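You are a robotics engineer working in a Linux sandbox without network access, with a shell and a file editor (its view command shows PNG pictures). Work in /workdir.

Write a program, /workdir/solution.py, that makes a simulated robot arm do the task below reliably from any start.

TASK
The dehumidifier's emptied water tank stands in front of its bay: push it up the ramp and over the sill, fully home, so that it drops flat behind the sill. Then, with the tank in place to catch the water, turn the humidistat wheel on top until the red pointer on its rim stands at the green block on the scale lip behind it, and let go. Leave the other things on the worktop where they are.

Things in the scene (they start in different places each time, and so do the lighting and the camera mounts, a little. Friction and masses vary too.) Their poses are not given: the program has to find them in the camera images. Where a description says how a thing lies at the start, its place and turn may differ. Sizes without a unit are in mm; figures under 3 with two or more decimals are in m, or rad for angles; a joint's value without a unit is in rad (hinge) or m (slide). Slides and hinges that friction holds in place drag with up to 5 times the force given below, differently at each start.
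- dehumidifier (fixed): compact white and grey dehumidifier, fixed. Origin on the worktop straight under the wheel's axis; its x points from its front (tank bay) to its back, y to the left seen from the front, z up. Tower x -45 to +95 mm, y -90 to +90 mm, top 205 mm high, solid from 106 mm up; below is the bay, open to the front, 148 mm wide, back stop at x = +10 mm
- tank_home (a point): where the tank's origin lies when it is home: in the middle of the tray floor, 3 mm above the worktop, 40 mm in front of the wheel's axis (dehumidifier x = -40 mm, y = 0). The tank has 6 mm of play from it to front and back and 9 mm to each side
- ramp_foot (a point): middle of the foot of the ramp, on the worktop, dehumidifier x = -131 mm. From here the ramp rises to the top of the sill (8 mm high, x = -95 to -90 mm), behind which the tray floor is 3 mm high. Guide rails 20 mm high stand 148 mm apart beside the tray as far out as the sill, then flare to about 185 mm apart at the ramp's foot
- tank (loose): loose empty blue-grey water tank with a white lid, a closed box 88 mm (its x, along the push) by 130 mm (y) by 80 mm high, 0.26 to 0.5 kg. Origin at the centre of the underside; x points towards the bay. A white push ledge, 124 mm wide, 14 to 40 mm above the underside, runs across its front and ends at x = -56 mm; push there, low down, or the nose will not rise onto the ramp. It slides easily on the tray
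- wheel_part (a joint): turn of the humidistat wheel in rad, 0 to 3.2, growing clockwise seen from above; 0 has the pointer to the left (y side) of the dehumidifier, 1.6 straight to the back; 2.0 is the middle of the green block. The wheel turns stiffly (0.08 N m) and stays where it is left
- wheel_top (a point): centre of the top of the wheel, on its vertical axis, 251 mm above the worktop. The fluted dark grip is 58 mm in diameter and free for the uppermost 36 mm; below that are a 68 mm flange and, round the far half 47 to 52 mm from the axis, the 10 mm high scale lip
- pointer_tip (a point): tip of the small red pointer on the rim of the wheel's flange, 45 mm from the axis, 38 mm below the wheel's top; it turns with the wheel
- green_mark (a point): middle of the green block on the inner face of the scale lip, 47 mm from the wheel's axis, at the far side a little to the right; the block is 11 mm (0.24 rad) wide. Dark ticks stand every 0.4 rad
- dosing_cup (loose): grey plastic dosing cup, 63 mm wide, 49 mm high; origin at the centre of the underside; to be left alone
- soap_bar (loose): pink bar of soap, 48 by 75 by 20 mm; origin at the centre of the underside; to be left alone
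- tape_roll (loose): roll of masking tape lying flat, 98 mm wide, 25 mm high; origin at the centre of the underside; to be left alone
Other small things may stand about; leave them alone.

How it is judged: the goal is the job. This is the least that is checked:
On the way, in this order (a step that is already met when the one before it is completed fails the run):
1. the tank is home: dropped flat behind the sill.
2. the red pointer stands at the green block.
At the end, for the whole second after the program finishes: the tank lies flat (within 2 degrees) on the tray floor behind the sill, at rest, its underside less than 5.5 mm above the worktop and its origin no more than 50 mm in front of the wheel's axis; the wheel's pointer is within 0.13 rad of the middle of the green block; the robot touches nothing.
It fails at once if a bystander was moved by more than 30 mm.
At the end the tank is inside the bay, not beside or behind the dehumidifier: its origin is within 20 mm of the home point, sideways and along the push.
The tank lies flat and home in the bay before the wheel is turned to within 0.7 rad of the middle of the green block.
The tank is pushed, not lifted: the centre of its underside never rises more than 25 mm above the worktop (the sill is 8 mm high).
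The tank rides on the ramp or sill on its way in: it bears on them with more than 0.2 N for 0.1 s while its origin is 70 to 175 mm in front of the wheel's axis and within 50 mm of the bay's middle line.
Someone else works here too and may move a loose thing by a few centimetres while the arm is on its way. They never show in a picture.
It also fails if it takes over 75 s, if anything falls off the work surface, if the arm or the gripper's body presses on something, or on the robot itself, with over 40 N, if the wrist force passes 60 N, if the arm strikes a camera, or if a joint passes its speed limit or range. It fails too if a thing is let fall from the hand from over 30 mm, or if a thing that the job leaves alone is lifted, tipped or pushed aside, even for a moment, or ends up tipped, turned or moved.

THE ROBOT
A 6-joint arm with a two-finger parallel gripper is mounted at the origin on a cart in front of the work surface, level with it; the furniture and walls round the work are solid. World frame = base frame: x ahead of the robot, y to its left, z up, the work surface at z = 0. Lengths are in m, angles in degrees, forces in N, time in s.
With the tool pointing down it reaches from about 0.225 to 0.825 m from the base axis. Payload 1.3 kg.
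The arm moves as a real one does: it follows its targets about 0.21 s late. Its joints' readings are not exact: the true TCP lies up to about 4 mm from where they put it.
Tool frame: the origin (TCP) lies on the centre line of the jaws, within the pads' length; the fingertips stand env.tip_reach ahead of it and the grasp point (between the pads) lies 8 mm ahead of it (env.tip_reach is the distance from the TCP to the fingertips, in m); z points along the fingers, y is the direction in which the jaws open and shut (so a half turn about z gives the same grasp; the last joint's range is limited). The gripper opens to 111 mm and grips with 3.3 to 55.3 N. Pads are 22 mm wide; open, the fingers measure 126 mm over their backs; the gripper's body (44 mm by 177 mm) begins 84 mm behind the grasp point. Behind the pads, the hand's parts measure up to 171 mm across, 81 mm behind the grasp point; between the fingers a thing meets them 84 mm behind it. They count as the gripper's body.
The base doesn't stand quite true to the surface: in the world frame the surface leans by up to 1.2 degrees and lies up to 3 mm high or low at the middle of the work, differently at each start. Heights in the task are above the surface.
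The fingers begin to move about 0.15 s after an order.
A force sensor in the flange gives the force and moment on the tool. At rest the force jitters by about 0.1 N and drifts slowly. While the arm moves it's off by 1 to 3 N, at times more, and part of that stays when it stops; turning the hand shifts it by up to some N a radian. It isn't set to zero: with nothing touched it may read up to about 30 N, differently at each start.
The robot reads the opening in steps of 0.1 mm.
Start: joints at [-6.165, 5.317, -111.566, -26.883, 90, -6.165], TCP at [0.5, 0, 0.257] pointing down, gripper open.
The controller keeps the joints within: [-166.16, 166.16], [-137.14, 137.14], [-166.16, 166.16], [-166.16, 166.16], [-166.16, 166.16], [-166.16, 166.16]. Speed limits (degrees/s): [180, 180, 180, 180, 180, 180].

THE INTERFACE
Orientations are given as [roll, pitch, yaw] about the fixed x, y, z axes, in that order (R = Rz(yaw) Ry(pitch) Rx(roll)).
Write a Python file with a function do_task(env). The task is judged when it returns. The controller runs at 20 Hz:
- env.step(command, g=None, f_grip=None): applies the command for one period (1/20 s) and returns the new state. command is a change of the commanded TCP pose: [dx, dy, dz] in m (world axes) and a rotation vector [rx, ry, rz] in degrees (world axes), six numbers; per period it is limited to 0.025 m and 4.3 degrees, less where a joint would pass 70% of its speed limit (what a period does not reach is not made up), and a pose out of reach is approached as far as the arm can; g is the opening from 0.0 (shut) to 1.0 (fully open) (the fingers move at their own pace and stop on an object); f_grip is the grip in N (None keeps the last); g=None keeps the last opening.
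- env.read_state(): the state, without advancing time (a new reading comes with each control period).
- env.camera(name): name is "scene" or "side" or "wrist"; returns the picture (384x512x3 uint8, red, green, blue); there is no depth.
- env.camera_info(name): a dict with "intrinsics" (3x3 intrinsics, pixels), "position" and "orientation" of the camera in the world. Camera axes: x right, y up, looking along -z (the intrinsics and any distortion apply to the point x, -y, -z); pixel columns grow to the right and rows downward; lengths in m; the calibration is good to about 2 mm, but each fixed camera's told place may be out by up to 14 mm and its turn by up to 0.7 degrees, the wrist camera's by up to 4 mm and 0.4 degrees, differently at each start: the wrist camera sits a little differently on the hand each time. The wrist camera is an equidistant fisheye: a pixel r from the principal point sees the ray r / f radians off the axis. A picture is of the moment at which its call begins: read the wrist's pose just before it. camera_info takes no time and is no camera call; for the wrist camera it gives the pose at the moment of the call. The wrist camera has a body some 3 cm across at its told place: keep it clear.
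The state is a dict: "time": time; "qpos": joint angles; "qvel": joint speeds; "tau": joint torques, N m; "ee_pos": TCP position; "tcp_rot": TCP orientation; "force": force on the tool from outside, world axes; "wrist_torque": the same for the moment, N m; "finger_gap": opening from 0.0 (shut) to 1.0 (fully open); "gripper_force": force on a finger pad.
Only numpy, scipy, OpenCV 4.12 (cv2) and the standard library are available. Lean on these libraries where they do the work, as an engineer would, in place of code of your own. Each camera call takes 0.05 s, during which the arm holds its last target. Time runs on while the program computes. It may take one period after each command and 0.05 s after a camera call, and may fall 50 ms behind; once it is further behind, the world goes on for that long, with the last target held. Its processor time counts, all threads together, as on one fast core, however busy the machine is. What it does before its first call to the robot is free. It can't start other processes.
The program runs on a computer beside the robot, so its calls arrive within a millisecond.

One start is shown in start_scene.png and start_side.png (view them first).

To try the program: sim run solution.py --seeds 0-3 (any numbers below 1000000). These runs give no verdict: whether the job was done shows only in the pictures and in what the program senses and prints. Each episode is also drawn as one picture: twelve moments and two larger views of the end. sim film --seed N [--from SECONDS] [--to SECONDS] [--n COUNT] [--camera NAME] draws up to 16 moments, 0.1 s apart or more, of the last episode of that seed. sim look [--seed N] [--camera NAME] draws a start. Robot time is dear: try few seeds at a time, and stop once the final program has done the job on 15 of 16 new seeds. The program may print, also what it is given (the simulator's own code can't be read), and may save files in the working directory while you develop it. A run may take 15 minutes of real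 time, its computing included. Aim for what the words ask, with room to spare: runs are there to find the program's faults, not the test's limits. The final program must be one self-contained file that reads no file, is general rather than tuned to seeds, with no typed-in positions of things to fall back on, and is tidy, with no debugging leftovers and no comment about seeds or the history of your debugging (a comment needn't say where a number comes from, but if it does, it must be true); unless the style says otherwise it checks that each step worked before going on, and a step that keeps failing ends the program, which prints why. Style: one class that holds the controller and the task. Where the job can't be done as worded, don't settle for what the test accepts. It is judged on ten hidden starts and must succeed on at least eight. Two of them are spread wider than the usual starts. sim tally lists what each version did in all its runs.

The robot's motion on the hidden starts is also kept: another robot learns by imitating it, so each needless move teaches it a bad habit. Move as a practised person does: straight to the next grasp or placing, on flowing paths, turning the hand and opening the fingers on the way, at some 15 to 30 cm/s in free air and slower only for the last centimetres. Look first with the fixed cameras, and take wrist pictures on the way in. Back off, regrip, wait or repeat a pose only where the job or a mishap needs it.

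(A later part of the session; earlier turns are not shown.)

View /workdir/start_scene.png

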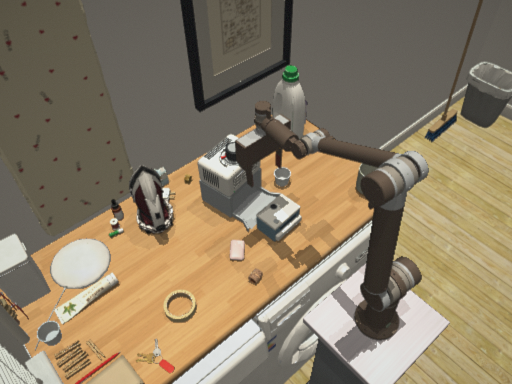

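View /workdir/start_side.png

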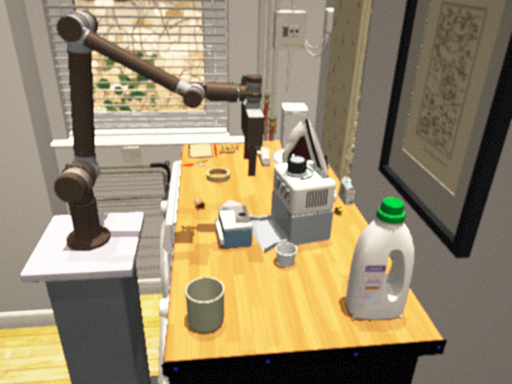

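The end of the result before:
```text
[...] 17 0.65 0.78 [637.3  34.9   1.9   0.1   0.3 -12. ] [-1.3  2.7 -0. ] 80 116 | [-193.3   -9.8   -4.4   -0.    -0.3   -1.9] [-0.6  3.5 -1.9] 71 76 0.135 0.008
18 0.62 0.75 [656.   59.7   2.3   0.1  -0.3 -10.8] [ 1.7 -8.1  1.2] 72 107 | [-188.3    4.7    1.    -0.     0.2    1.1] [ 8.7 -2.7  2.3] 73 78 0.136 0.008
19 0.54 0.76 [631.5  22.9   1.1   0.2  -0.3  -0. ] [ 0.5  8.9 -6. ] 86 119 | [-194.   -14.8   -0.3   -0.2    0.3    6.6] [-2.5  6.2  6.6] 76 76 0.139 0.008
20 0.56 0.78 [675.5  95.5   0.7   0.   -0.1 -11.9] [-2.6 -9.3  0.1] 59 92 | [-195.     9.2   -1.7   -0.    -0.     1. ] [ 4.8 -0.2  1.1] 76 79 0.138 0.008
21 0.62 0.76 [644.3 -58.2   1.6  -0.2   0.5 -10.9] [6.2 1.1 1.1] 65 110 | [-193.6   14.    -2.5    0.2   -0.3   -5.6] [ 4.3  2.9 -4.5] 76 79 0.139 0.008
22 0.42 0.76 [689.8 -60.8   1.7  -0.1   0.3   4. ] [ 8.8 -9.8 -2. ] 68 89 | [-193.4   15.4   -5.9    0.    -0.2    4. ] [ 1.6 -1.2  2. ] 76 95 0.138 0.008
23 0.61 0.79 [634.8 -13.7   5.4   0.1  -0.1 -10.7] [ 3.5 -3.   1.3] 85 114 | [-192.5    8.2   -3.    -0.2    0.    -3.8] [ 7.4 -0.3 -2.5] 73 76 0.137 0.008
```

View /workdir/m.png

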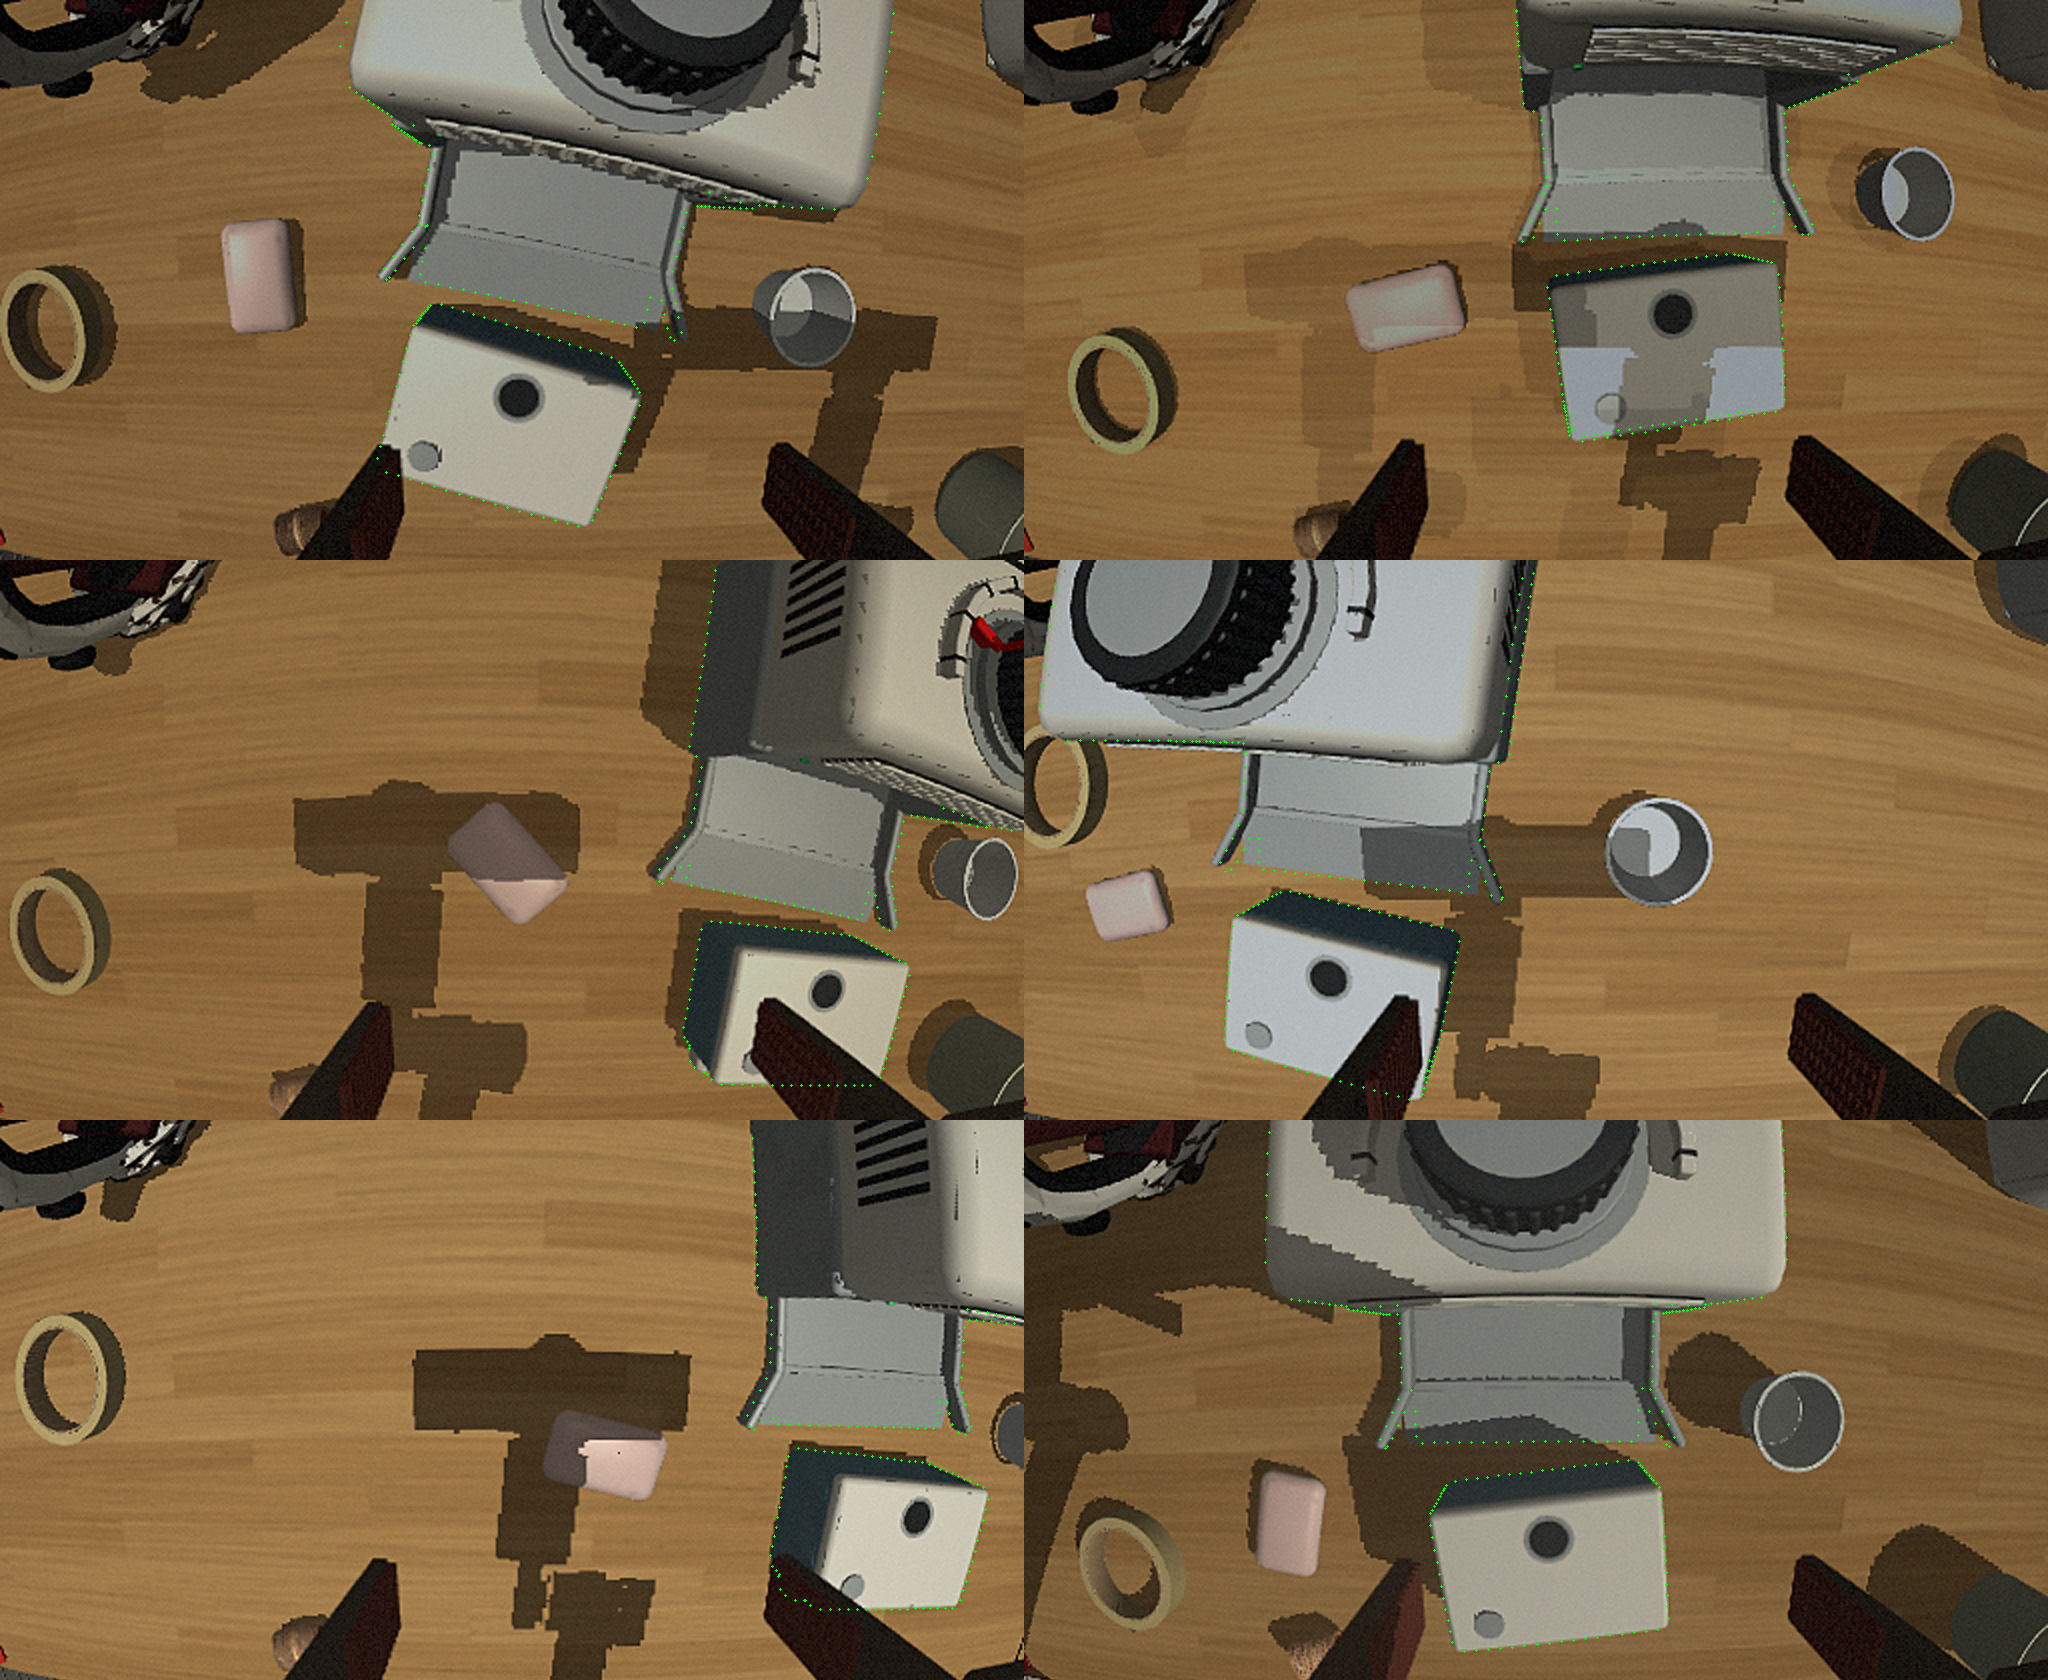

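```bash
cd /workdir; cat > dev/probe1.py <<'E'
import sys,pickle,time
exec(open('/workdir/dev/vis.py').read())
DOWN=Rotation.from_euler('x',180,degrees=True)
def do_task(env):
    log=[];pics=[]
    s=env.read_state()
    d={c:(env.camera_info(c),env.camera(c)) for c in ('scene','side','wrist')}
    P=np.diag(1/np.array([.03,.03,.005,.012,.012,.3])**2)
    V=[make_view(*d[c],c=='wrist') for c in ('scene','side','wrist')]
    X,Y,L=hull(V,(0,.04,.075,.195))
    su,U=search(X,Y,L,UNIT,np.radians(np.arange(-42,43,6)))
    st,T=search(X,Y,L,TANK,yaw_of(U)+np.radians(np.arange(-30,31,6)),apply(U,[-.2,0,0]))
    U,H,n,m=fit(V[2:],UNIT,U,U,P,[(TANK.boxes,T)],(14,8,4,3))
    T,H2,n2,m2=fit(V[2:],TANK,T,T,P,[(UNIT.boxes,U)],(14,8,4,3))
    print(offset(U,T),offset(np.eye(4),U),env.read_state()['time'])
    S=SimpleNamespace(p=s['ee_pos'].copy(),R=Rotation.from_euler('xyz',s['tcp_rot'],degrees=True),s=s)
    def ori(yaw,tilt): return Rotation.from_euler('yz',[-np.radians(tilt),yaw])*DOWN
    def go(p,R,dur,g=None,stop=None,tag='',every=6,f=None):
        p0,R0=S.p.copy(),S.R; rv=(R*R0.inv()).as_rotvec(); n=int(dur*20)
        for i in range(1,n+1):
            u=i/n; u=u*u*(3-2*u) if stop is None else u
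            q=p0+(p-p0)*u; Q=Rotation.from_rotvec(rv*u)*R0
            S.s=env.step(np.r_[q-S.p,(Q*S.R.inv()).as_rotvec(degrees=True)],g,f)
            S.p,S.R=q,Q; log.append((tag,q,Q.as_euler('xyz',degrees=True),S.s))
            if stop and stop(): return
            if i%every==0: pics.append((tag,env.read_state(),env.camera_info('wrist'),env.camera('wrist')))
    yu=yaw_of(U); yt=yaw_of(T)
    def tip(F,x,z,tilt):
        a=np.radians(tilt)
        return apply(F,[x-.019*np.sin(a)-.011*np.cos(a),0,z+.019*np.cos(a)-.011*np.sin(a)])
    go(tip(T,-.08,.15,12),ori(yt,12),1.5,.75,tag='a')
    go(tip(T,-.08,.028,12),ori(yt,12),1.2,tag='a')
    go(S.p,S.R,.5,tag='w'); f0=S.s['force'].copy()
    hit=lambda:np.linalg.norm(S.s['force']-f0)>14
    go(tip(U,-.19,.029,18),ori(yu,18),2,stop=hit,tag='p')
    go(tip(U,-.11,.030,22),ori(yu,22),2,stop=hit,tag='p')
    go(tip(U,-.080,.030,22),ori(yu,22),2,stop=hit,tag='q',every=100)
    go(S.p,S.R,.6,tag='w')
    go(tip(U,-.13,.06,22),ori(yu,22),.8,tag='r',every=4)
    go(tip(U,-.13,.30,10),ori(yu+.3,10),1.6,1.,tag='r',every=4)
    go(apply(U,[0,0,.30]),ori(yu+.8,0),1.4,tag='o',every=4)
    go(apply(U,[0,0,.243]),S.R,1,tag='d',every=4)
    go(S.p,S.R,.5,tag='w')
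    go(S.p,S.R,1.2,0.,tag='g',f=25)
    f0=S.s['force'].copy()
    go(S.p,ori(yu-.6,0),2.5,tag='t',stop=lambda:np.linalg.norm(S.s['force']-f0)>30)
    go(S.p,S.R,.6,tag='w')
    go(S.p,S.R,.8,.85,tag='l')
    go(S.p+[0,0,.06],S.R,.8,tag='u')
    pickle.dump((d,U,T,log,pics),open('/workdir/data/exp.pkl','wb'))
E
sim run dev/probe1.py --seeds 0; ls -t pics | head -3
```

```text
seed 0: ran (25.72 s, 0.12 s of it while the program computed)
  peaks (forces smoothed over 0.04 s; joint_speed as a share of its limit): {'wrist_N': 22.15, 'joint_speed': 0.31}
  printed:
    [-0.18958602  0.01439337  0.00047925 -0.00442154 -0.0028977   0.05224567] [ 0.68776185 -0.02666856  0.00193537  0.00446893  0.00297422 -0.21318449] 0.275
seed 0 drawn, picture: /workdir/pics/film_25_0.png
1 run
film_25_0.png
look_12.png
look_11.png
```

```bash
cd /workdir; python3 -c "
import pickle,numpy as np,cv2
np.set_printoptions(suppress=True,linewidth=200,precision=1)
d,U,T,log,pics=pickle.load(open('data/exp.pkl','rb'))
f0=log[0][3]['force']
for i,(tag,q,e,s) in enumerate(log):
  if i%4==0 or tag=='q' and i>160: print(i,tag,'%.2f'%s['time'],(q-U[:3,3])@U[:3,:3]*1e3,(s['ee_pos']-q)*1e3,(s['tcp_rot']-e+180)%360-180,(s['force']-f0)@U[:3,:3],'%.2f'%s['wrist_torque'][2],'%.3f %.1f'%(s['finger_gap'],s['gripper_force']),s['qpos'].round())
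print(len(pics))
idx=np.linspace(0,len(pics)-1,30).astype(int)
ims=[cv2.putText(np.ascontiguousarray(pics[i][3][...,::-1]),f'{i} {pics[i][0]}',(5,370),0,.8,(255,255,255)) for i in idx]
cv2.imwrite('m.png',cv2.resize(np.vstack([np.hstack(ims[5*i:5*i+5]) for i in range(6)]),None,fx=.8,fy=.8,interpolation=cv2.INTER_AREA))
"
```

View /workdir/m.png

View /workdir/pics/film_25_0.png

```text
0 a 0.33 [-193.    -9.5  253. ] [ 0.4 -0.1  0.4] [0. 0. 0.] [0. 0. 0.] -0.05 1.000 0.0 [  -6.    5. -112.  -26.   90.   -6.]
4 a 0.53 [-199.5   -8.1  246.8] [ 8.5 -3.6  9. ] [-0.1  0.2  0.5] [ 0.4  0.1 -1.1] -0.03 0.911 0.0 [  -6.    5. -112.  -27.   90.   -6.]
8 a 0.78 [-212.6   -5.3  234.5] [13.2 -8.9 13.3] [-0.2  0.9  0.8] [-0.2 -0.1  0.9] -0.03 0.752 0.0 [  -6.    4. -115.  -30.   90.   -5.]
12 a 1.02 [-229.6   -1.7  218.5] [14.4 -9.8 14.2] [-0.3  1.2  1. ] [ 1.9  0.9 -0.3] -0.00 0.750 0.0 [  -5.    3. -120.  -37.   90.   -3.]
16 a 1.23 [-247.8    2.3  201.3] [ 19.1 -11.7  18.9] [-0.3  1.7  1.4] [1.6 0.  0.2] 0.02 0.750 0.0 [  -5.    2. -125.  -42.   90.   -1.]
20 a 1.48 [-264.8    5.9  185.2] [ 17.1 -10.7  16.7] [-0.3  1.4  1.2] [1.5 0.1 0.6] 0.06 0.750 0.0 [  -4.    2. -131.  -51.   89.    2.]
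24 a 1.73 [-277.9    8.7  172.9] [12.5 -8.4 14.2] [-0.3  0.5  0.7] [ 1.6  0.8 -0.4] 0.09 0.750 0.0 [  -2.    2. -137.  -59.   89.    5.]
28 a 1.93 [-284.4   10.1  166.8] [ 9.6 -7.  12.9] [-0.2 -0.2  0.4] [2.8 0.5 0.1] 0.11 0.750 0.0 [  -2.    2. -140.  -64.   88.    7.]
32 a 2.17 [-284.7   10.1  161.3] [ 3.8 -4.4 10.6] [-0.2 -0.8 -0.2] [ 1.3 -0.1  0.3] 0.11 0.750 0.0 [  -1.    3. -142.  -68.   88.    8.]
36 a 2.42 [-284.6   10.1  141.4] [ 2.4 -3.7 16.6] [-0.3 -0.6 -0.3] [ 1.7  0.1 -0.3] 0.11 0.750 0.0 [  -1.    6. -143.  -71.   88.    8.]
40 a 2.62 [-284.5    9.9  113.1] [ 2.9 -3.6 28.3] [-0.3 -0.7 -0.3] [ 2.1 -0.5  0.6] 0.11 0.750 0.0 [  -1.    9. -144.  -76.   88.    8.]
44 a 2.88 [-284.4    9.8   83.1] [ 3.2 -3.6 28.4] [-0.3 -0.7 -0.3] [ 2.3 -0.6  0.7] 0.12 0.750 0.0 [  -1.   16. -146.  -85.   88.    8.]
48 a 3.12 [-284.3    9.7   58.2] [ 3.  -3.6 20.8] [-0.3 -0.5 -0.3] [ 1.9  0.2 -0.5] 0.11 0.750 0.0 [  -1.   24. -148.  -94.   88.    8.]
52 a 3.33 [-284.3    9.6   45.1] [ 3.  -3.6 15.5] [-0.3 -0.6 -0.3] [ 2.7 -0.8  0.1] 0.12 0.750 0.0 [  -1.   29. -148.  -99.   88.    8.]
56 w 3.58 [-284.3    9.6   44.5] [ 2.5 -3.6  3.8] [-0.3 -0.6 -0.3] [ 1.7 -0.1  0.2] 0.12 0.750 0.0 [  -1.   32. -148. -103.   88.    8.]
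60 w 3.83 [-284.3    9.6   44.5] [ 2.2 -3.6  2.1] [-0.3 -0.6 -0.3] [ 1.7 -0.2  0.3] 0.11 0.750 0.0 [  -1.   32. -148. -103.   88.    8.]
64 p 4.03 [-282.4    9.4   44.5] [ 0.2 -2.9  1.9] [-0.3 -0.4 -0.2] [ 1.6 -0.   0.4] 0.11 0.750 0.0 [  -1.   32. -148. -103.   88.    8.]
68 p 4.22 [-274.6    8.4   44.4] [-7.1 -0.5  0.8] [-0.4  0.3  0.1] [ 1.7 -0.5  0.4] 0.12 0.750 0.0 [  -1.   33. -148. -103.   88.    8.]
72 p 4.47 [-266.8    7.5   44.3] [-5.5  0.2  1.4] [-0.3  0.1  0.2] [ 1.6  0.7 -0.3] 0.13 0.750 0.0 [  -1.   33. -147. -104.   88.    8.]
76 p 4.72 [-259.     6.5   44.2] [-3.9 -1.2  1.7] [-0.3 -0.1  0. ] [1.8 0.1 0.2] 0.14 0.750 0.0 [  -2.   34. -146. -104.   88.    8.]
80 p 4.92 [-251.2    5.5   44.2] [-5.6 -0.5  1.5] [-0.3  0.1  0.4] [0.7 0.6 0.4] 0.18 0.750 0.3 [  -2.   34. -145. -104.   88.    8.]
84 p 5.17 [-243.4    4.6   44.1] [-4.9 -1.2  1.5] [-0.4  0.1  0.2] [ 0.6 -1.  -0.3] 0.18 0.750 0.3 [  -2.   35. -144. -104.   87.    8.]
88 p 5.42 [-235.6    3.6   44. ] [-3.9 -1.6  1.6] [-0.3 -0.   0. ] [ 0.5 -0.  -0.2] 0.16 0.750 0.5 [  -2.   36. -143. -104.   87.    8.]
92 p 5.62 [-227.8    2.7   43.9] [-5.3 -1.   1.6] [-0.3  0.1  0.1] [ 0.2  0.3 -0.2] 0.18 0.750 0.5 [  -3.   36. -142. -104.   87.    8.]
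96 p 5.88 [-220.     1.7   43.8] [-4.6 -1.2  1.6] [-0.3  0.   0. ] [ 1.1 -0.3  0. ] 0.18 0.750 0.5 [  -3.   37. -141. -105.   87.    8.]
100 p 6.12 [-212.2    0.7   43.7] [-3.6 -1.6  1.8] [-0.3 -0.1 -0. ] [ 0.8  0.2 -0.3] 0.19 0.750 0.5 [  -3.   37. -140. -105.   87.    9.]
104 p 6.33 [-204.4    0.    43.7] [-5.  -1.4  1.9] [-0.3 -0.1 -0. ] [ 0.7 -0.6  0.7] 0.20 0.750 0.4 [  -3.   38. -139. -105.   87.    9.]
108 p 6.53 [-196.5    0.    43.6] [-5.5 -1.8  2. ] [-0.3 -0.2 -0.3] [ 0.7 -0.9 -0.4] 0.19 0.750 0.4 [  -3.   38. -138. -105.   87.    9.]
112 p 6.78 [-188.6    0.    43.6] [-4.4 -2.1  2.4] [-0.3 -0.3 -0.3] [ 0.6 -0.5  0.3] 0.21 0.750 0.5 [  -4.   39. -137. -105.   87.    8.]
116 p 7.03 [-180.7    0.    43.6] [-3.7 -2.2  2. ] [-0.3 -0.3 -0.3] [ 1.1 -0.4  0.4] 0.21 0.750 0.5 [  -4.   39. -136. -104.   87.    8.]
120 p 7.22 [-172.8    0.    43.6] [-5.4 -1.9  1.7] [-0.3 -0.2 -0.3] [0.7 0.2 0.4] 0.22 0.750 0.6 [  -4.   39. -135. -104.   87.    8.]
124 p 7.47 [-164.8    0.    43.6] [-4.9 -2.   1.6] [-0.3 -0.2 -0.3] [0.4 0.1 0.3] 0.22 0.750 0.7 [  -4.   40. -134. -104.   87.    8.]
128 p 7.72 [-156.9    0.    43.6] [-3.8 -2.2  1.8] [-0.3 -0.3 -0.2] [0.1 0.1 0.3] 0.24 0.750 0.6 [  -4.   40. -132. -103.   87.    8.]
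132 p 7.92 [-149.     0.    43.5] [-4.8 -2.3  2.1] [-0.3 -0.2 -0.3] [1.6 0.6 1. ] 0.21 0.750 0.0 [  -4.   41. -131. -103.   87.    8.]
136 p 8.18 [-141.1    0.    43.5] [-5.1 -2.1  1.4] [-0.3 -0.1 -0.3] [0.8 0.2 0.3] 0.22 0.750 0.3 [  -4.   41. -130. -103.   87.    8.]
140 p 8.43 [-133.2    0.    43.5] [-4.  -2.2  1.6] [-0.3 -0.2 -0.3] [ 1.4 -0.4  0.5] 0.23 0.750 0.3 [  -4.   42. -129. -102.   87.    7.]
144 q 8.62 [-126.6   -0.    43.5] [-4.3 -2.1  1.6] [-0.3 -0.2 -0.3] [ 1.5 -1.1 -0.3] 0.23 0.750 0.3 [  -5.   42. -128. -102.   87.    7.]
148 q 8.82 [-123.6    0.    43.5] [-1.6 -2.7  1.6] [-0.3 -0.5 -0.3] [ 1.2  0.  -0.4] 0.23 0.750 0.3 [  -5.   43. -127. -102.   87.    7.]
152 q 9.03 [-120.6    0.    43.5] [-1.1 -2.9  1.7] [-0.3 -0.5 -0.3] [ 1.2 -0.5  0.5] 0.24 0.750 0.2 [  -5.   43. -126. -101.   87.    7.]
156 q 9.22 [-117.6    0.    43.5] [-1.  -2.9  1.7] [-0.3 -0.5 -0.3] [ 1.  -0.5 -0.1] 0.25 0.750 0.3 [  -5.   43. -126. -101.   87.    7.]
160 q 9.43 [-114.6   -0.    43.5] [-0.9 -3.1  1.8] [-0.3 -0.6 -0.3] [ 1.  -0.1  1. ] 0.24 0.750 0.4 [  -5.   43. -125. -100.   87.    7.]
161 q 9.47 [-113.8    0.    43.5] [-0.9 -3.   1.9] [-0.3 -0.6 -0.3] [ 1.3 -0.3  0.7] 0.23 0.750 0.4 [  -5.   43. -125. -100.   87.    7.]
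162 q 9.53 [-113.1   -0.    43.5] [-0.9 -3.1  1.8] [-0.3 -0.6 -0.3] [ 1.2 -0.1  0.3] 0.23 0.750 0.4 [  -5.   43. -125. -100.   87.    7.]
163 q 9.57 [-112.3   -0.    43.5] [-0.9 -3.1  1.9] [-0.3 -0.6 -0.3] [ 1.3 -0.3  0.5] 0.23 0.750 0.4 [  -5.   43. -125. -100.   87.    7.]
164 q 9.62 [-111.6    0.    43.5] [-0.9 -3.   1.8] [-0.3 -0.6 -0.3] [ 1.6 -0.1  1.1] 0.22 0.750 0.4 [  -5.   43. -125. -100.   87.    7.]
165 q 9.68 [-110.8   -0.    43.5] [-0.9 -3.   1.8] [-0.3 -0.6 -0.3] [ 1.2 -0.8  1.2] 0.22 0.750 0.4 [  -5.   43. -124. -100.   87.    7.]
166 q 9.72 [-110.1    0.    43.5] [-0.9 -3.   1.8] [-0.3 -0.6 -0.3] [ 0.8 -0.5  0.4] 0.23 0.750 0.4 [  -5.   43. -124. -100.   87.    7.]
167 q 9.78 [-109.3   -0.    43.5] [-0.9 -3.   1.8] [-0.3 -0.6 -0.3] [ 1.  -0.4  0.9] 0.22 0.750 0.4 [  -5.   43. -124. -100.   87.    7.]
168 q 9.82 [-108.6    0.    43.5] [-0.9 -2.9  1.8] [-0.3 -0.6 -0.3] [ 1.4 -0.3  0.8] 0.23 0.750 0.4 [  -5.   43. -124. -100.   87.    7.]
169 q 9.88 [-107.8   -0.    43.5] [-0.9 -2.9  1.8] [-0.3 -0.6 -0.3] [ 0.9 -0.1  1. ] 0.23 0.750 0.4 [  -5.   43. -124.  -99.   87.    7.]
170 q 9.93 [-107.1   -0.    43.5] [-0.9 -2.9  1.8] [-0.3 -0.6 -0.3] [ 1.2 -0.1  0.9] 0.22 0.750 0.4 [  -5.   43. -124.  -99.   87.    7.]
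171 q 9.97 [-106.3   -0.    43.5] [-0.9 -2.9  1.8] [-0.3 -0.6 -0.3] [ 0.4 -0.4  1.1] 0.22 0.750 0.4 [  -5.   43. -124.  -99.   87.    7.]
172 q 10.03 [-105.6   -0.    43.5] [-0.9 -2.9  1.8] [-0.3 -0.5 -0.3] [0.7 0.1 0.2] 0.23 0.750 0.4 [  -5.   43. -124.  -99.   87.    7.]
173 q 10.07 [-104.8    0.    43.5] [-1.  -2.8  1.7] [-0.3 -0.5 -0.3] [-0.6  0.2  1.9] 0.22 0.750 1.3 [  -5.   43. -123.  -99.   87.    7.]
174 q 10.12 [-104.1   -0.    43.5] [-1.6 -2.6  1.4] [-0.3 -0.5 -0.3] [-2.3  0.1  2.5] 0.18 0.750 2.2 [  -5.   43. -123.  -99.   87.    7.]
175 q 10.18 [-103.3    0.    43.5] [-2.2 -2.4  1.1] [-0.3 -0.4 -0.3] [-4.3 -0.3  4. ] 0.18 0.750 3.2 [  -5.   43. -123.  -99.   87.    7.]
176 q 10.22 [-102.6   -0.    43.5] [-2.8 -2.3  0.8] [-0.3 -0.3 -0.3] [-7.  -0.6  5.4] 0.14 0.750 4.3 [  -5.   43. -123.  -99.   87.    7.]
177 q 10.28 [-101.8   -0.    43.5] [-3.5 -2.   0.5] [-0.3 -0.2 -0.3] [-8.3 -1.4  6.1] 0.13 0.750 5.1 [  -5.   43. -123.  -99.   87.    7.]
178 q 10.32 [-101.1   -0.    43.5] [-4.1 -1.8  0.1] [-0.3 -0.2 -0.3] [-9.9 -1.1  7.2] 0.12 0.750 6.0 [  -5.   43. -123.  -99.   87.    7.]
179 q 10.38 [-100.3   -0.    43.5] [-4.7 -1.6 -0.2] [-0.3 -0.1 -0.3] [-11.6  -1.4   8. ] 0.12 0.750 6.9 [  -5.   43. -123.  -98.   87.    7.]
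180 w 10.43 [-100.3   -0.    43.5] [-4.7 -1.6 -0.5] [-0.3 -0.  -0.3] [-13.3  -1.4   9.1] 0.10 0.750 7.8 [  -5.   43. -123.  -98.   87.    7.]
184 w 10.62 [-100.3   -0.    43.5] [-4.5 -1.4 -1.4] [-0.3  0.2 -0.3] [-16.8  -1.7  10.8] 0.08 0.750 9.4 [  -5.   43. -123.  -98.   87.    7.]
188 w 10.88 [-100.3   -0.    43.5] [-4.4 -1.4 -1.6] [-0.3  0.2 -0.3] [-17.4  -1.6  11.2] 0.06 0.750 9.8 [  -5.   43. -123.  -98.   87.    7.]
192 r 11.12 [-100.8   -0.    43.8] [-3.9 -1.5 -1.9] [-0.3  0.2 -0.3] [-17.4  -1.8  10.9] 0.07 0.750 9.8 [  -5.   43. -123.  -98.   87.    7.]
196 r 11.38 [-111.2   -0.    50.5] [ 6.1 -3.6 -8.5] [-0.3  0.2 -0.3] [-12.8  -1.4   8.1] 0.12 0.750 7.5 [  -5.   43. -123.  -98.   87.    7.]
200 r 11.62 [-128.2   -0.    61.3] [15.2 -7.3 -9.4] [-0.3 -0.3 -0.4] [ 2.  -0.9  1. ] 0.22 0.750 0.0 [  -5.   42. -125.  -98.   87.    7.]
204 r 11.88 [-143.    -0.    70.7] [13.  -7.8 -5.5] [-0.3 -0.5 -0.5] [ 1.9 -1.2  0.1] 0.21 0.750 0.0 [  -5.   39. -128.  -99.   87.    7.]
208 r 12.12 [-147.3   -0.    74.2] [ 5.5 -4.5 -0.9] [-0.3 -0.6 -0.4] [ 3.  -0.4  0.4] 0.23 0.750 0.0 [  -4.   37. -130.  -99.   87.    8.]
212 r 12.38 [-147.1   -0.    89.5] [ 2.5 -3.5 -9. ] [-0.2 -1.2 -1.1] [ 2.   0.1 -0.4] 0.23 0.905 0.0 [  -4.   36. -130.  -98.   87.    7.]
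216 r 12.62 [-146.7   -0.   120.4] [ -1.2  -0.8 -22.7] [-0.2 -1.3 -1.6] [1.5 0.  0.3] 0.21 1.000 0.0 [  -4.   32. -130.  -93.   87.    6.]
220 r 12.88 [-146.2    0.   161.3] [ -1.1  -0.4 -30.6] [-0.3 -1.7 -2.1] [0.9 0.1 0.5] 0.18 1.000 0.0 [  -5.   25. -128.  -83.   88.    3.]
224 r 13.12 [-145.6    0.   206.5] [ -1.   -0.3 -34.7] [-0.4 -1.9 -2.3] [ 0.7 -0.2  1.7] 0.15 1.000 0.0 [  -5.   19. -125.  -71.   89.   -0.]
228 r 13.38 [-145.     0.   250.3] [ -0.9  -0.3 -34.4] [-0.5 -1.8 -2.3] [ 0.6  1.  -0.3] 0.13 1.000 0.0 [  -5.   13. -120.  -58.   90.   -3.]
232 r 13.62 [-144.5    0.   287. ] [ -0.9  -0.3 -29.6] [-0.5 -1.6 -1.9] [-0.8 -0.2 -0.8] 0.09 1.000 0.0 [  -6.    9. -115.  -47.   91.   -7.]
236 r 13.88 [-144.2    0.   310.8] [ -1.1  -0.4 -20.3] [-0.5 -1.1 -1.2] [-1.1  0.2 -0.1] 0.08 1.000 0.0 [  -6.    7. -110.  -38.   91.   -9.]
240 o 14.12 [-143.6    0.   316.7] [-1.4 -0.6 -7. ] [-0.4 -0.5 -0.5] [-0.7  0.4 -0. ] 0.06 1.000 0.0 [  -6.    6. -107.  -33.   91.  -10.]
244 o 14.38 [-132.     0.   315.4] [-7.7 -1.5  5.2] [-0.5 -1.4 -1.9] [-0.5 -0.6  0.9] 0.05 1.000 0.0 [  -6.    6. -105.  -31.   91.  -12.]
248 o 14.62 [-109.     0.   312.7] [-14.7  -0.8   5.1] [-0.5 -1.8 -3.5] [-1.2 -0.6 -0.1] 0.05 1.000 0.0 [  -7.    8. -102.  -29.   92.  -15.]
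252 o 14.88 [-79.8   0.  309.3] [-18.9   0.3   4.8] [-0.4 -2.  -4.5] [-1.5 -1.1 -1. ] 0.01 1.000 0.0 [ -7.  12. -97. -26.  92. -20.]
256 o 15.12 [-49.3   0.  305.7] [-19.8   0.6   4.7] [-0.5 -2.1 -4.7] [-3.3 -0.2 -0. ] -0.01 1.000 0.0 [ -7.  17. -90. -22.  91. -26.]
260 o 15.38 [-22.5   0.  302.6] [-17.2   0.    4.1] [-0.7 -1.9 -4.2] [-2.6 -1.5  0.3] -0.04 1.000 0.0 [ -7.  21. -83. -18.  91. -32.]
264 o 15.62 [ -4.6   0.  300.5] [-11.   -1.3   3. ] [-0.6 -1.4 -3. ] [-2.9 -0.6 -0. ] -0.04 1.000 0.0 [ -7.  26. -77. -14.  90. -37.]
268 d 15.88 [ -0.   -0.  299.6] [-1.8 -3.2  2.1] [-0.4 -0.8 -1.1] [-4.8 -1.4 -0.2] -0.06 1.000 0.0 [ -7.  28. -73. -12.  90. -40.]
272 d 16.12 [  0.    0.  291.1] [ 1.4 -3.2  8.1] [-0.2 -0.6 -0.4] [-4.7 -1.5 -0.4] -0.08 1.000 0.0 [ -7.  29. -72. -11.  90. -40.]
276 d 16.38 [  0.    0.  275.8] [ 3.3 -3.4 15.5] [-0.4 -0.9 -0.3] [-5.2 -2.6 -0.3] -0.09 1.000 0.0 [ -7.  29. -73. -13.  90. -40.]
280 d 16.62 [ -0.   -0.  259.1] [ 2.4 -3.8 14.2] [-0.3 -0.6 -0.3] [-4.9 -1.3 -0.6] -0.07 1.000 0.0 [ -7.  30. -75. -15.  90. -40.]
284 d 16.88 [ -0.   -0.  246.5] [ 2.  -4.1 10.8] [-0.3 -0.5 -0.3] [-4.4 -1.6  0.3] -0.08 1.000 0.0 [ -7.  30. -77. -18.  90. -40.]
288 w 17.12 [  0.   0. 243.] [ 1.9 -4.2  4.3] [-0.4 -0.5 -0.3] [-5.  -1.4  0.9] -0.07 1.000 0.0 [ -7.  31. -78. -19.  90. -40.]
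292 w 17.32 [  0.   0. 243.] [ 2.  -4.2  2.3] [-0.4 -0.6 -0.3] [-5.  -1.6 -0.2] -0.07 1.000 0.0 [ -7.  31. -78. -20.  90. -40.]
296 w 17.57 [  0.   0. 243.] [ 2.  -4.2  1.9] [-0.4 -0.6 -0.3] [-5.1 -1.9 -0.1] -0.07 1.000 0.0 [ -7.  31. -78. -20.  90. -40.]
300 g 17.77 [  0.   0. 243.] [ 2.  -3.8  1.8] [-0.4 -0.5 -0.3] [-5.  -1.6 -0.2] -0.07 1.000 0.0 [ -7.  31. -78. -20.  90. -40.]
304 g 18.02 [  0.   0. 243.] [ 2.  -3.3  1.7] [-0.4 -0.5 -0.2] [-4.8 -1.6  0.3] -0.07 0.705 0.0 [ -7.  31. -78. -20.  90. -40.]
308 g 18.23 [  0.   0. 243.] [ 0.8 -1.   1.3] [ 0.1 -0.6  0.2] [-15.9  -2.9   6. ] 0.03 0.519 25.0 [ -7.  31. -78. -19.  90. -41.]
312 g 18.48 [  0.   0. 243.] [ 0.8 -0.9  1.3] [ 0.  -0.6  0.2] [-14.8  -2.9   5.6] 0.01 0.519 25.0 [ -7.  31. -78. -19.  90. -41.]
316 g 18.73 [  0.   0. 243.] [ 0.8 -0.9  1.3] [-0.  -0.5  0.2] [-15.   -2.8   5.7] -0.00 0.519 25.0 [ -7.  31. -78. -19.  90. -41.]
320 g 18.93 [  0.   0. 243.] [ 0.8 -0.9  1.3] [-0.  -0.5  0.2] [-14.9  -3.    5.7] -0.00 0.519 25.0 [ -7.  31. -78. -19.  90. -41.]
324 t 19.18 [  0.   0. 243.] [ 0.8 -0.9  1.3] [-0.  -0.5  4.6] [-15.2  -2.6   5.9] 0.16 0.519 25.0 [ -7.  31. -78. -19.  90. -40.]
328 t 19.43 [  0.   0. 243.] [ 0.7 -0.8  1.3] [ 0.1 -0.5  5.2] [-15.   -2.    5.6] 0.17 0.519 25.0 [ -7.  31. -78. -19.  90. -35.]
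332 t 19.62 [  0.   0. 243.] [ 0.7 -0.6  1.3] [ 0.1 -0.5  6.5] [-14.8  -1.4   6.1] 0.17 0.519 25.0 [ -7.  31. -78. -19.  90. -29.]
336 t 19.88 [  0.   0. 243.] [ 0.6 -0.4  1.3] [ 0.1 -0.5  6.1] [-14.9  -2.6   5.7] 0.17 0.519 25.0 [ -7.  31. -78. -19.  90. -23.]
340 t 20.12 [  0.   0. 243.] [ 0.6 -0.2  1.3] [ 0.1 -0.4  5.4] [-13.4  -2.1   6.5] 0.19 0.519 25.0 [ -7.  31. -78. -19.  90. -15.]
344 t 20.32 [  0.   0. 243.] [ 0.6 -0.   1.3] [ 0.2 -0.4  6.5] [-11.8  -1.3   6. ] 0.18 0.519 25.0 [ -7.  31. -78. -19.  90. -10.]
348 t 20.57 [  0.   0. 243.] [0.6 0.1 1.3] [ 0.2 -0.4  6.1] [-9.9 -1.3  6.1] 0.21 0.519 25.0 [ -7.  31. -78. -19.  90.  -3.]
352 t 20.82 [  0.   0. 243.] [0.6 0.4 1.3] [ 0.2 -0.3  5.4] [-8.3 -1.6  5.8] 0.21 0.519 25.0 [ -7.  31. -78. -19.  90.   4.]
356 t 21.02 [  0.   0. 243.] [0.6 0.5 1.3] [ 0.2 -0.3  6.5] [-6.4 -0.8  5.5] 0.22 0.519 25.0 [ -7.  31. -78. -19.  90.   9.]
360 t 21.27 [  0.   0. 243.] [0.7 0.7 1.3] [ 0.2 -0.3  6.1] [-3.2 -0.4  5.3] 0.23 0.519 25.0 [ -7.  31. -78. -19.  90.  16.]
364 t 21.52 [  0.   0. 243.] [0.7 0.9 1.3] [ 0.3 -0.3  5.4] [-0.9 -0.6  4.3] 0.23 0.519 25.0 [ -7.  31. -78. -19.  90.  23.]
368 t 21.73 [  0.   0. 243.] [0.8 1.  1.4] [ 0.3 -0.3  6.6] [ 2.2 -1.   4.6] 0.26 0.519 25.0 [ -7.  31. -78. -19.  90.  28.]
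372 w 21.98 [  0.   0. 243.] [0.9 1.1 1.3] [ 0.2 -0.2  4.5] [ 1.9 -1.7  4.9] 0.26 0.519 25.0 [ -7.  31. -78. -19.  90.  35.]
376 w 22.18 [  0.   0. 243.] [1.  1.2 1.3] [ 0.1 -0.1  1.1] [ 1.7 -1.6  4.4] 0.26 0.519 25.1 [ -7.  31. -78. -19.  90.  39.]
380 w 22.43 [  0.   0. 243.] [1.1 1.2 1.3] [ 0.1 -0.1  0.3] [ 0.4 -1.2  5.2] 0.25 0.519 25.1 [ -7.  31. -78. -19.  90.  40.]
384 l 22.68 [  0.   0. 243.] [1.1 1.2 1.3] [ 0.1 -0.1  0.2] [ 0.2 -1.8  4.9] 0.25 0.519 25.1 [ -7.  31. -78. -19.  90.  40.]
388 l 22.88 [  0.   0. 243.] [ 0.5 -4.3 -1.4] [-0.9 -0.6 -0.2] [ 7.  -1.5 -1. ] 0.06 0.606 0.0 [ -7.  31. -78. -19.  89.  40.]
392 l 23.12 [  0.   0. 243.] [ 1.2 -8.4 -0.7] [-0.8 -0.6 -0.6] [ 6.4 -2.7  0.2] 0.05 0.844 0.0 [ -7.  31. -78. -19.  89.  40.]
396 l 23.38 [  0.   0. 243.] [ 1.8 -5.2  0.1] [-0.8 -0.7 -0.3] [ 6.7 -2.7 -0.4] 0.05 0.850 0.0 [ -7.  31. -78. -19.  89.  40.]
400 u 23.57 [ -0.    0.  243.7] [ 1.9 -4.6 -0.4] [-0.8 -0.7 -0.2] [ 7.2 -2.8 -0.4] 0.06 0.850 0.0 [ -7.  31. -78. -19.  89.  40.]
404 u 23.77 [ -0.    0.1 256.9] [  1.9  -3.8 -12.7] [-0.8 -0.5 -0.2] [ 6.7 -2.5 -0.1] 0.04 0.850 0.0 [ -7.  31. -77. -18.  89.  40.]
408 u 24.02 [ -0.1   0.1 278.6] [  2.3  -3.  -22.3] [-0.8 -0.2 -0.2] [ 6.1 -1.9 -1.6] 0.04 0.850 0.0 [ -7.  31. -76. -16.  89.  40.]
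412 u 24.27 [ -0.2   0.2 297.5] [  2.6  -3.4 -12.8] [-0.4 -0.6 -0.2] [ 7.2 -2.7  0.2] 0.05 0.850 0.0 [ -7.  29. -73. -13.  89.  40.]
67
```

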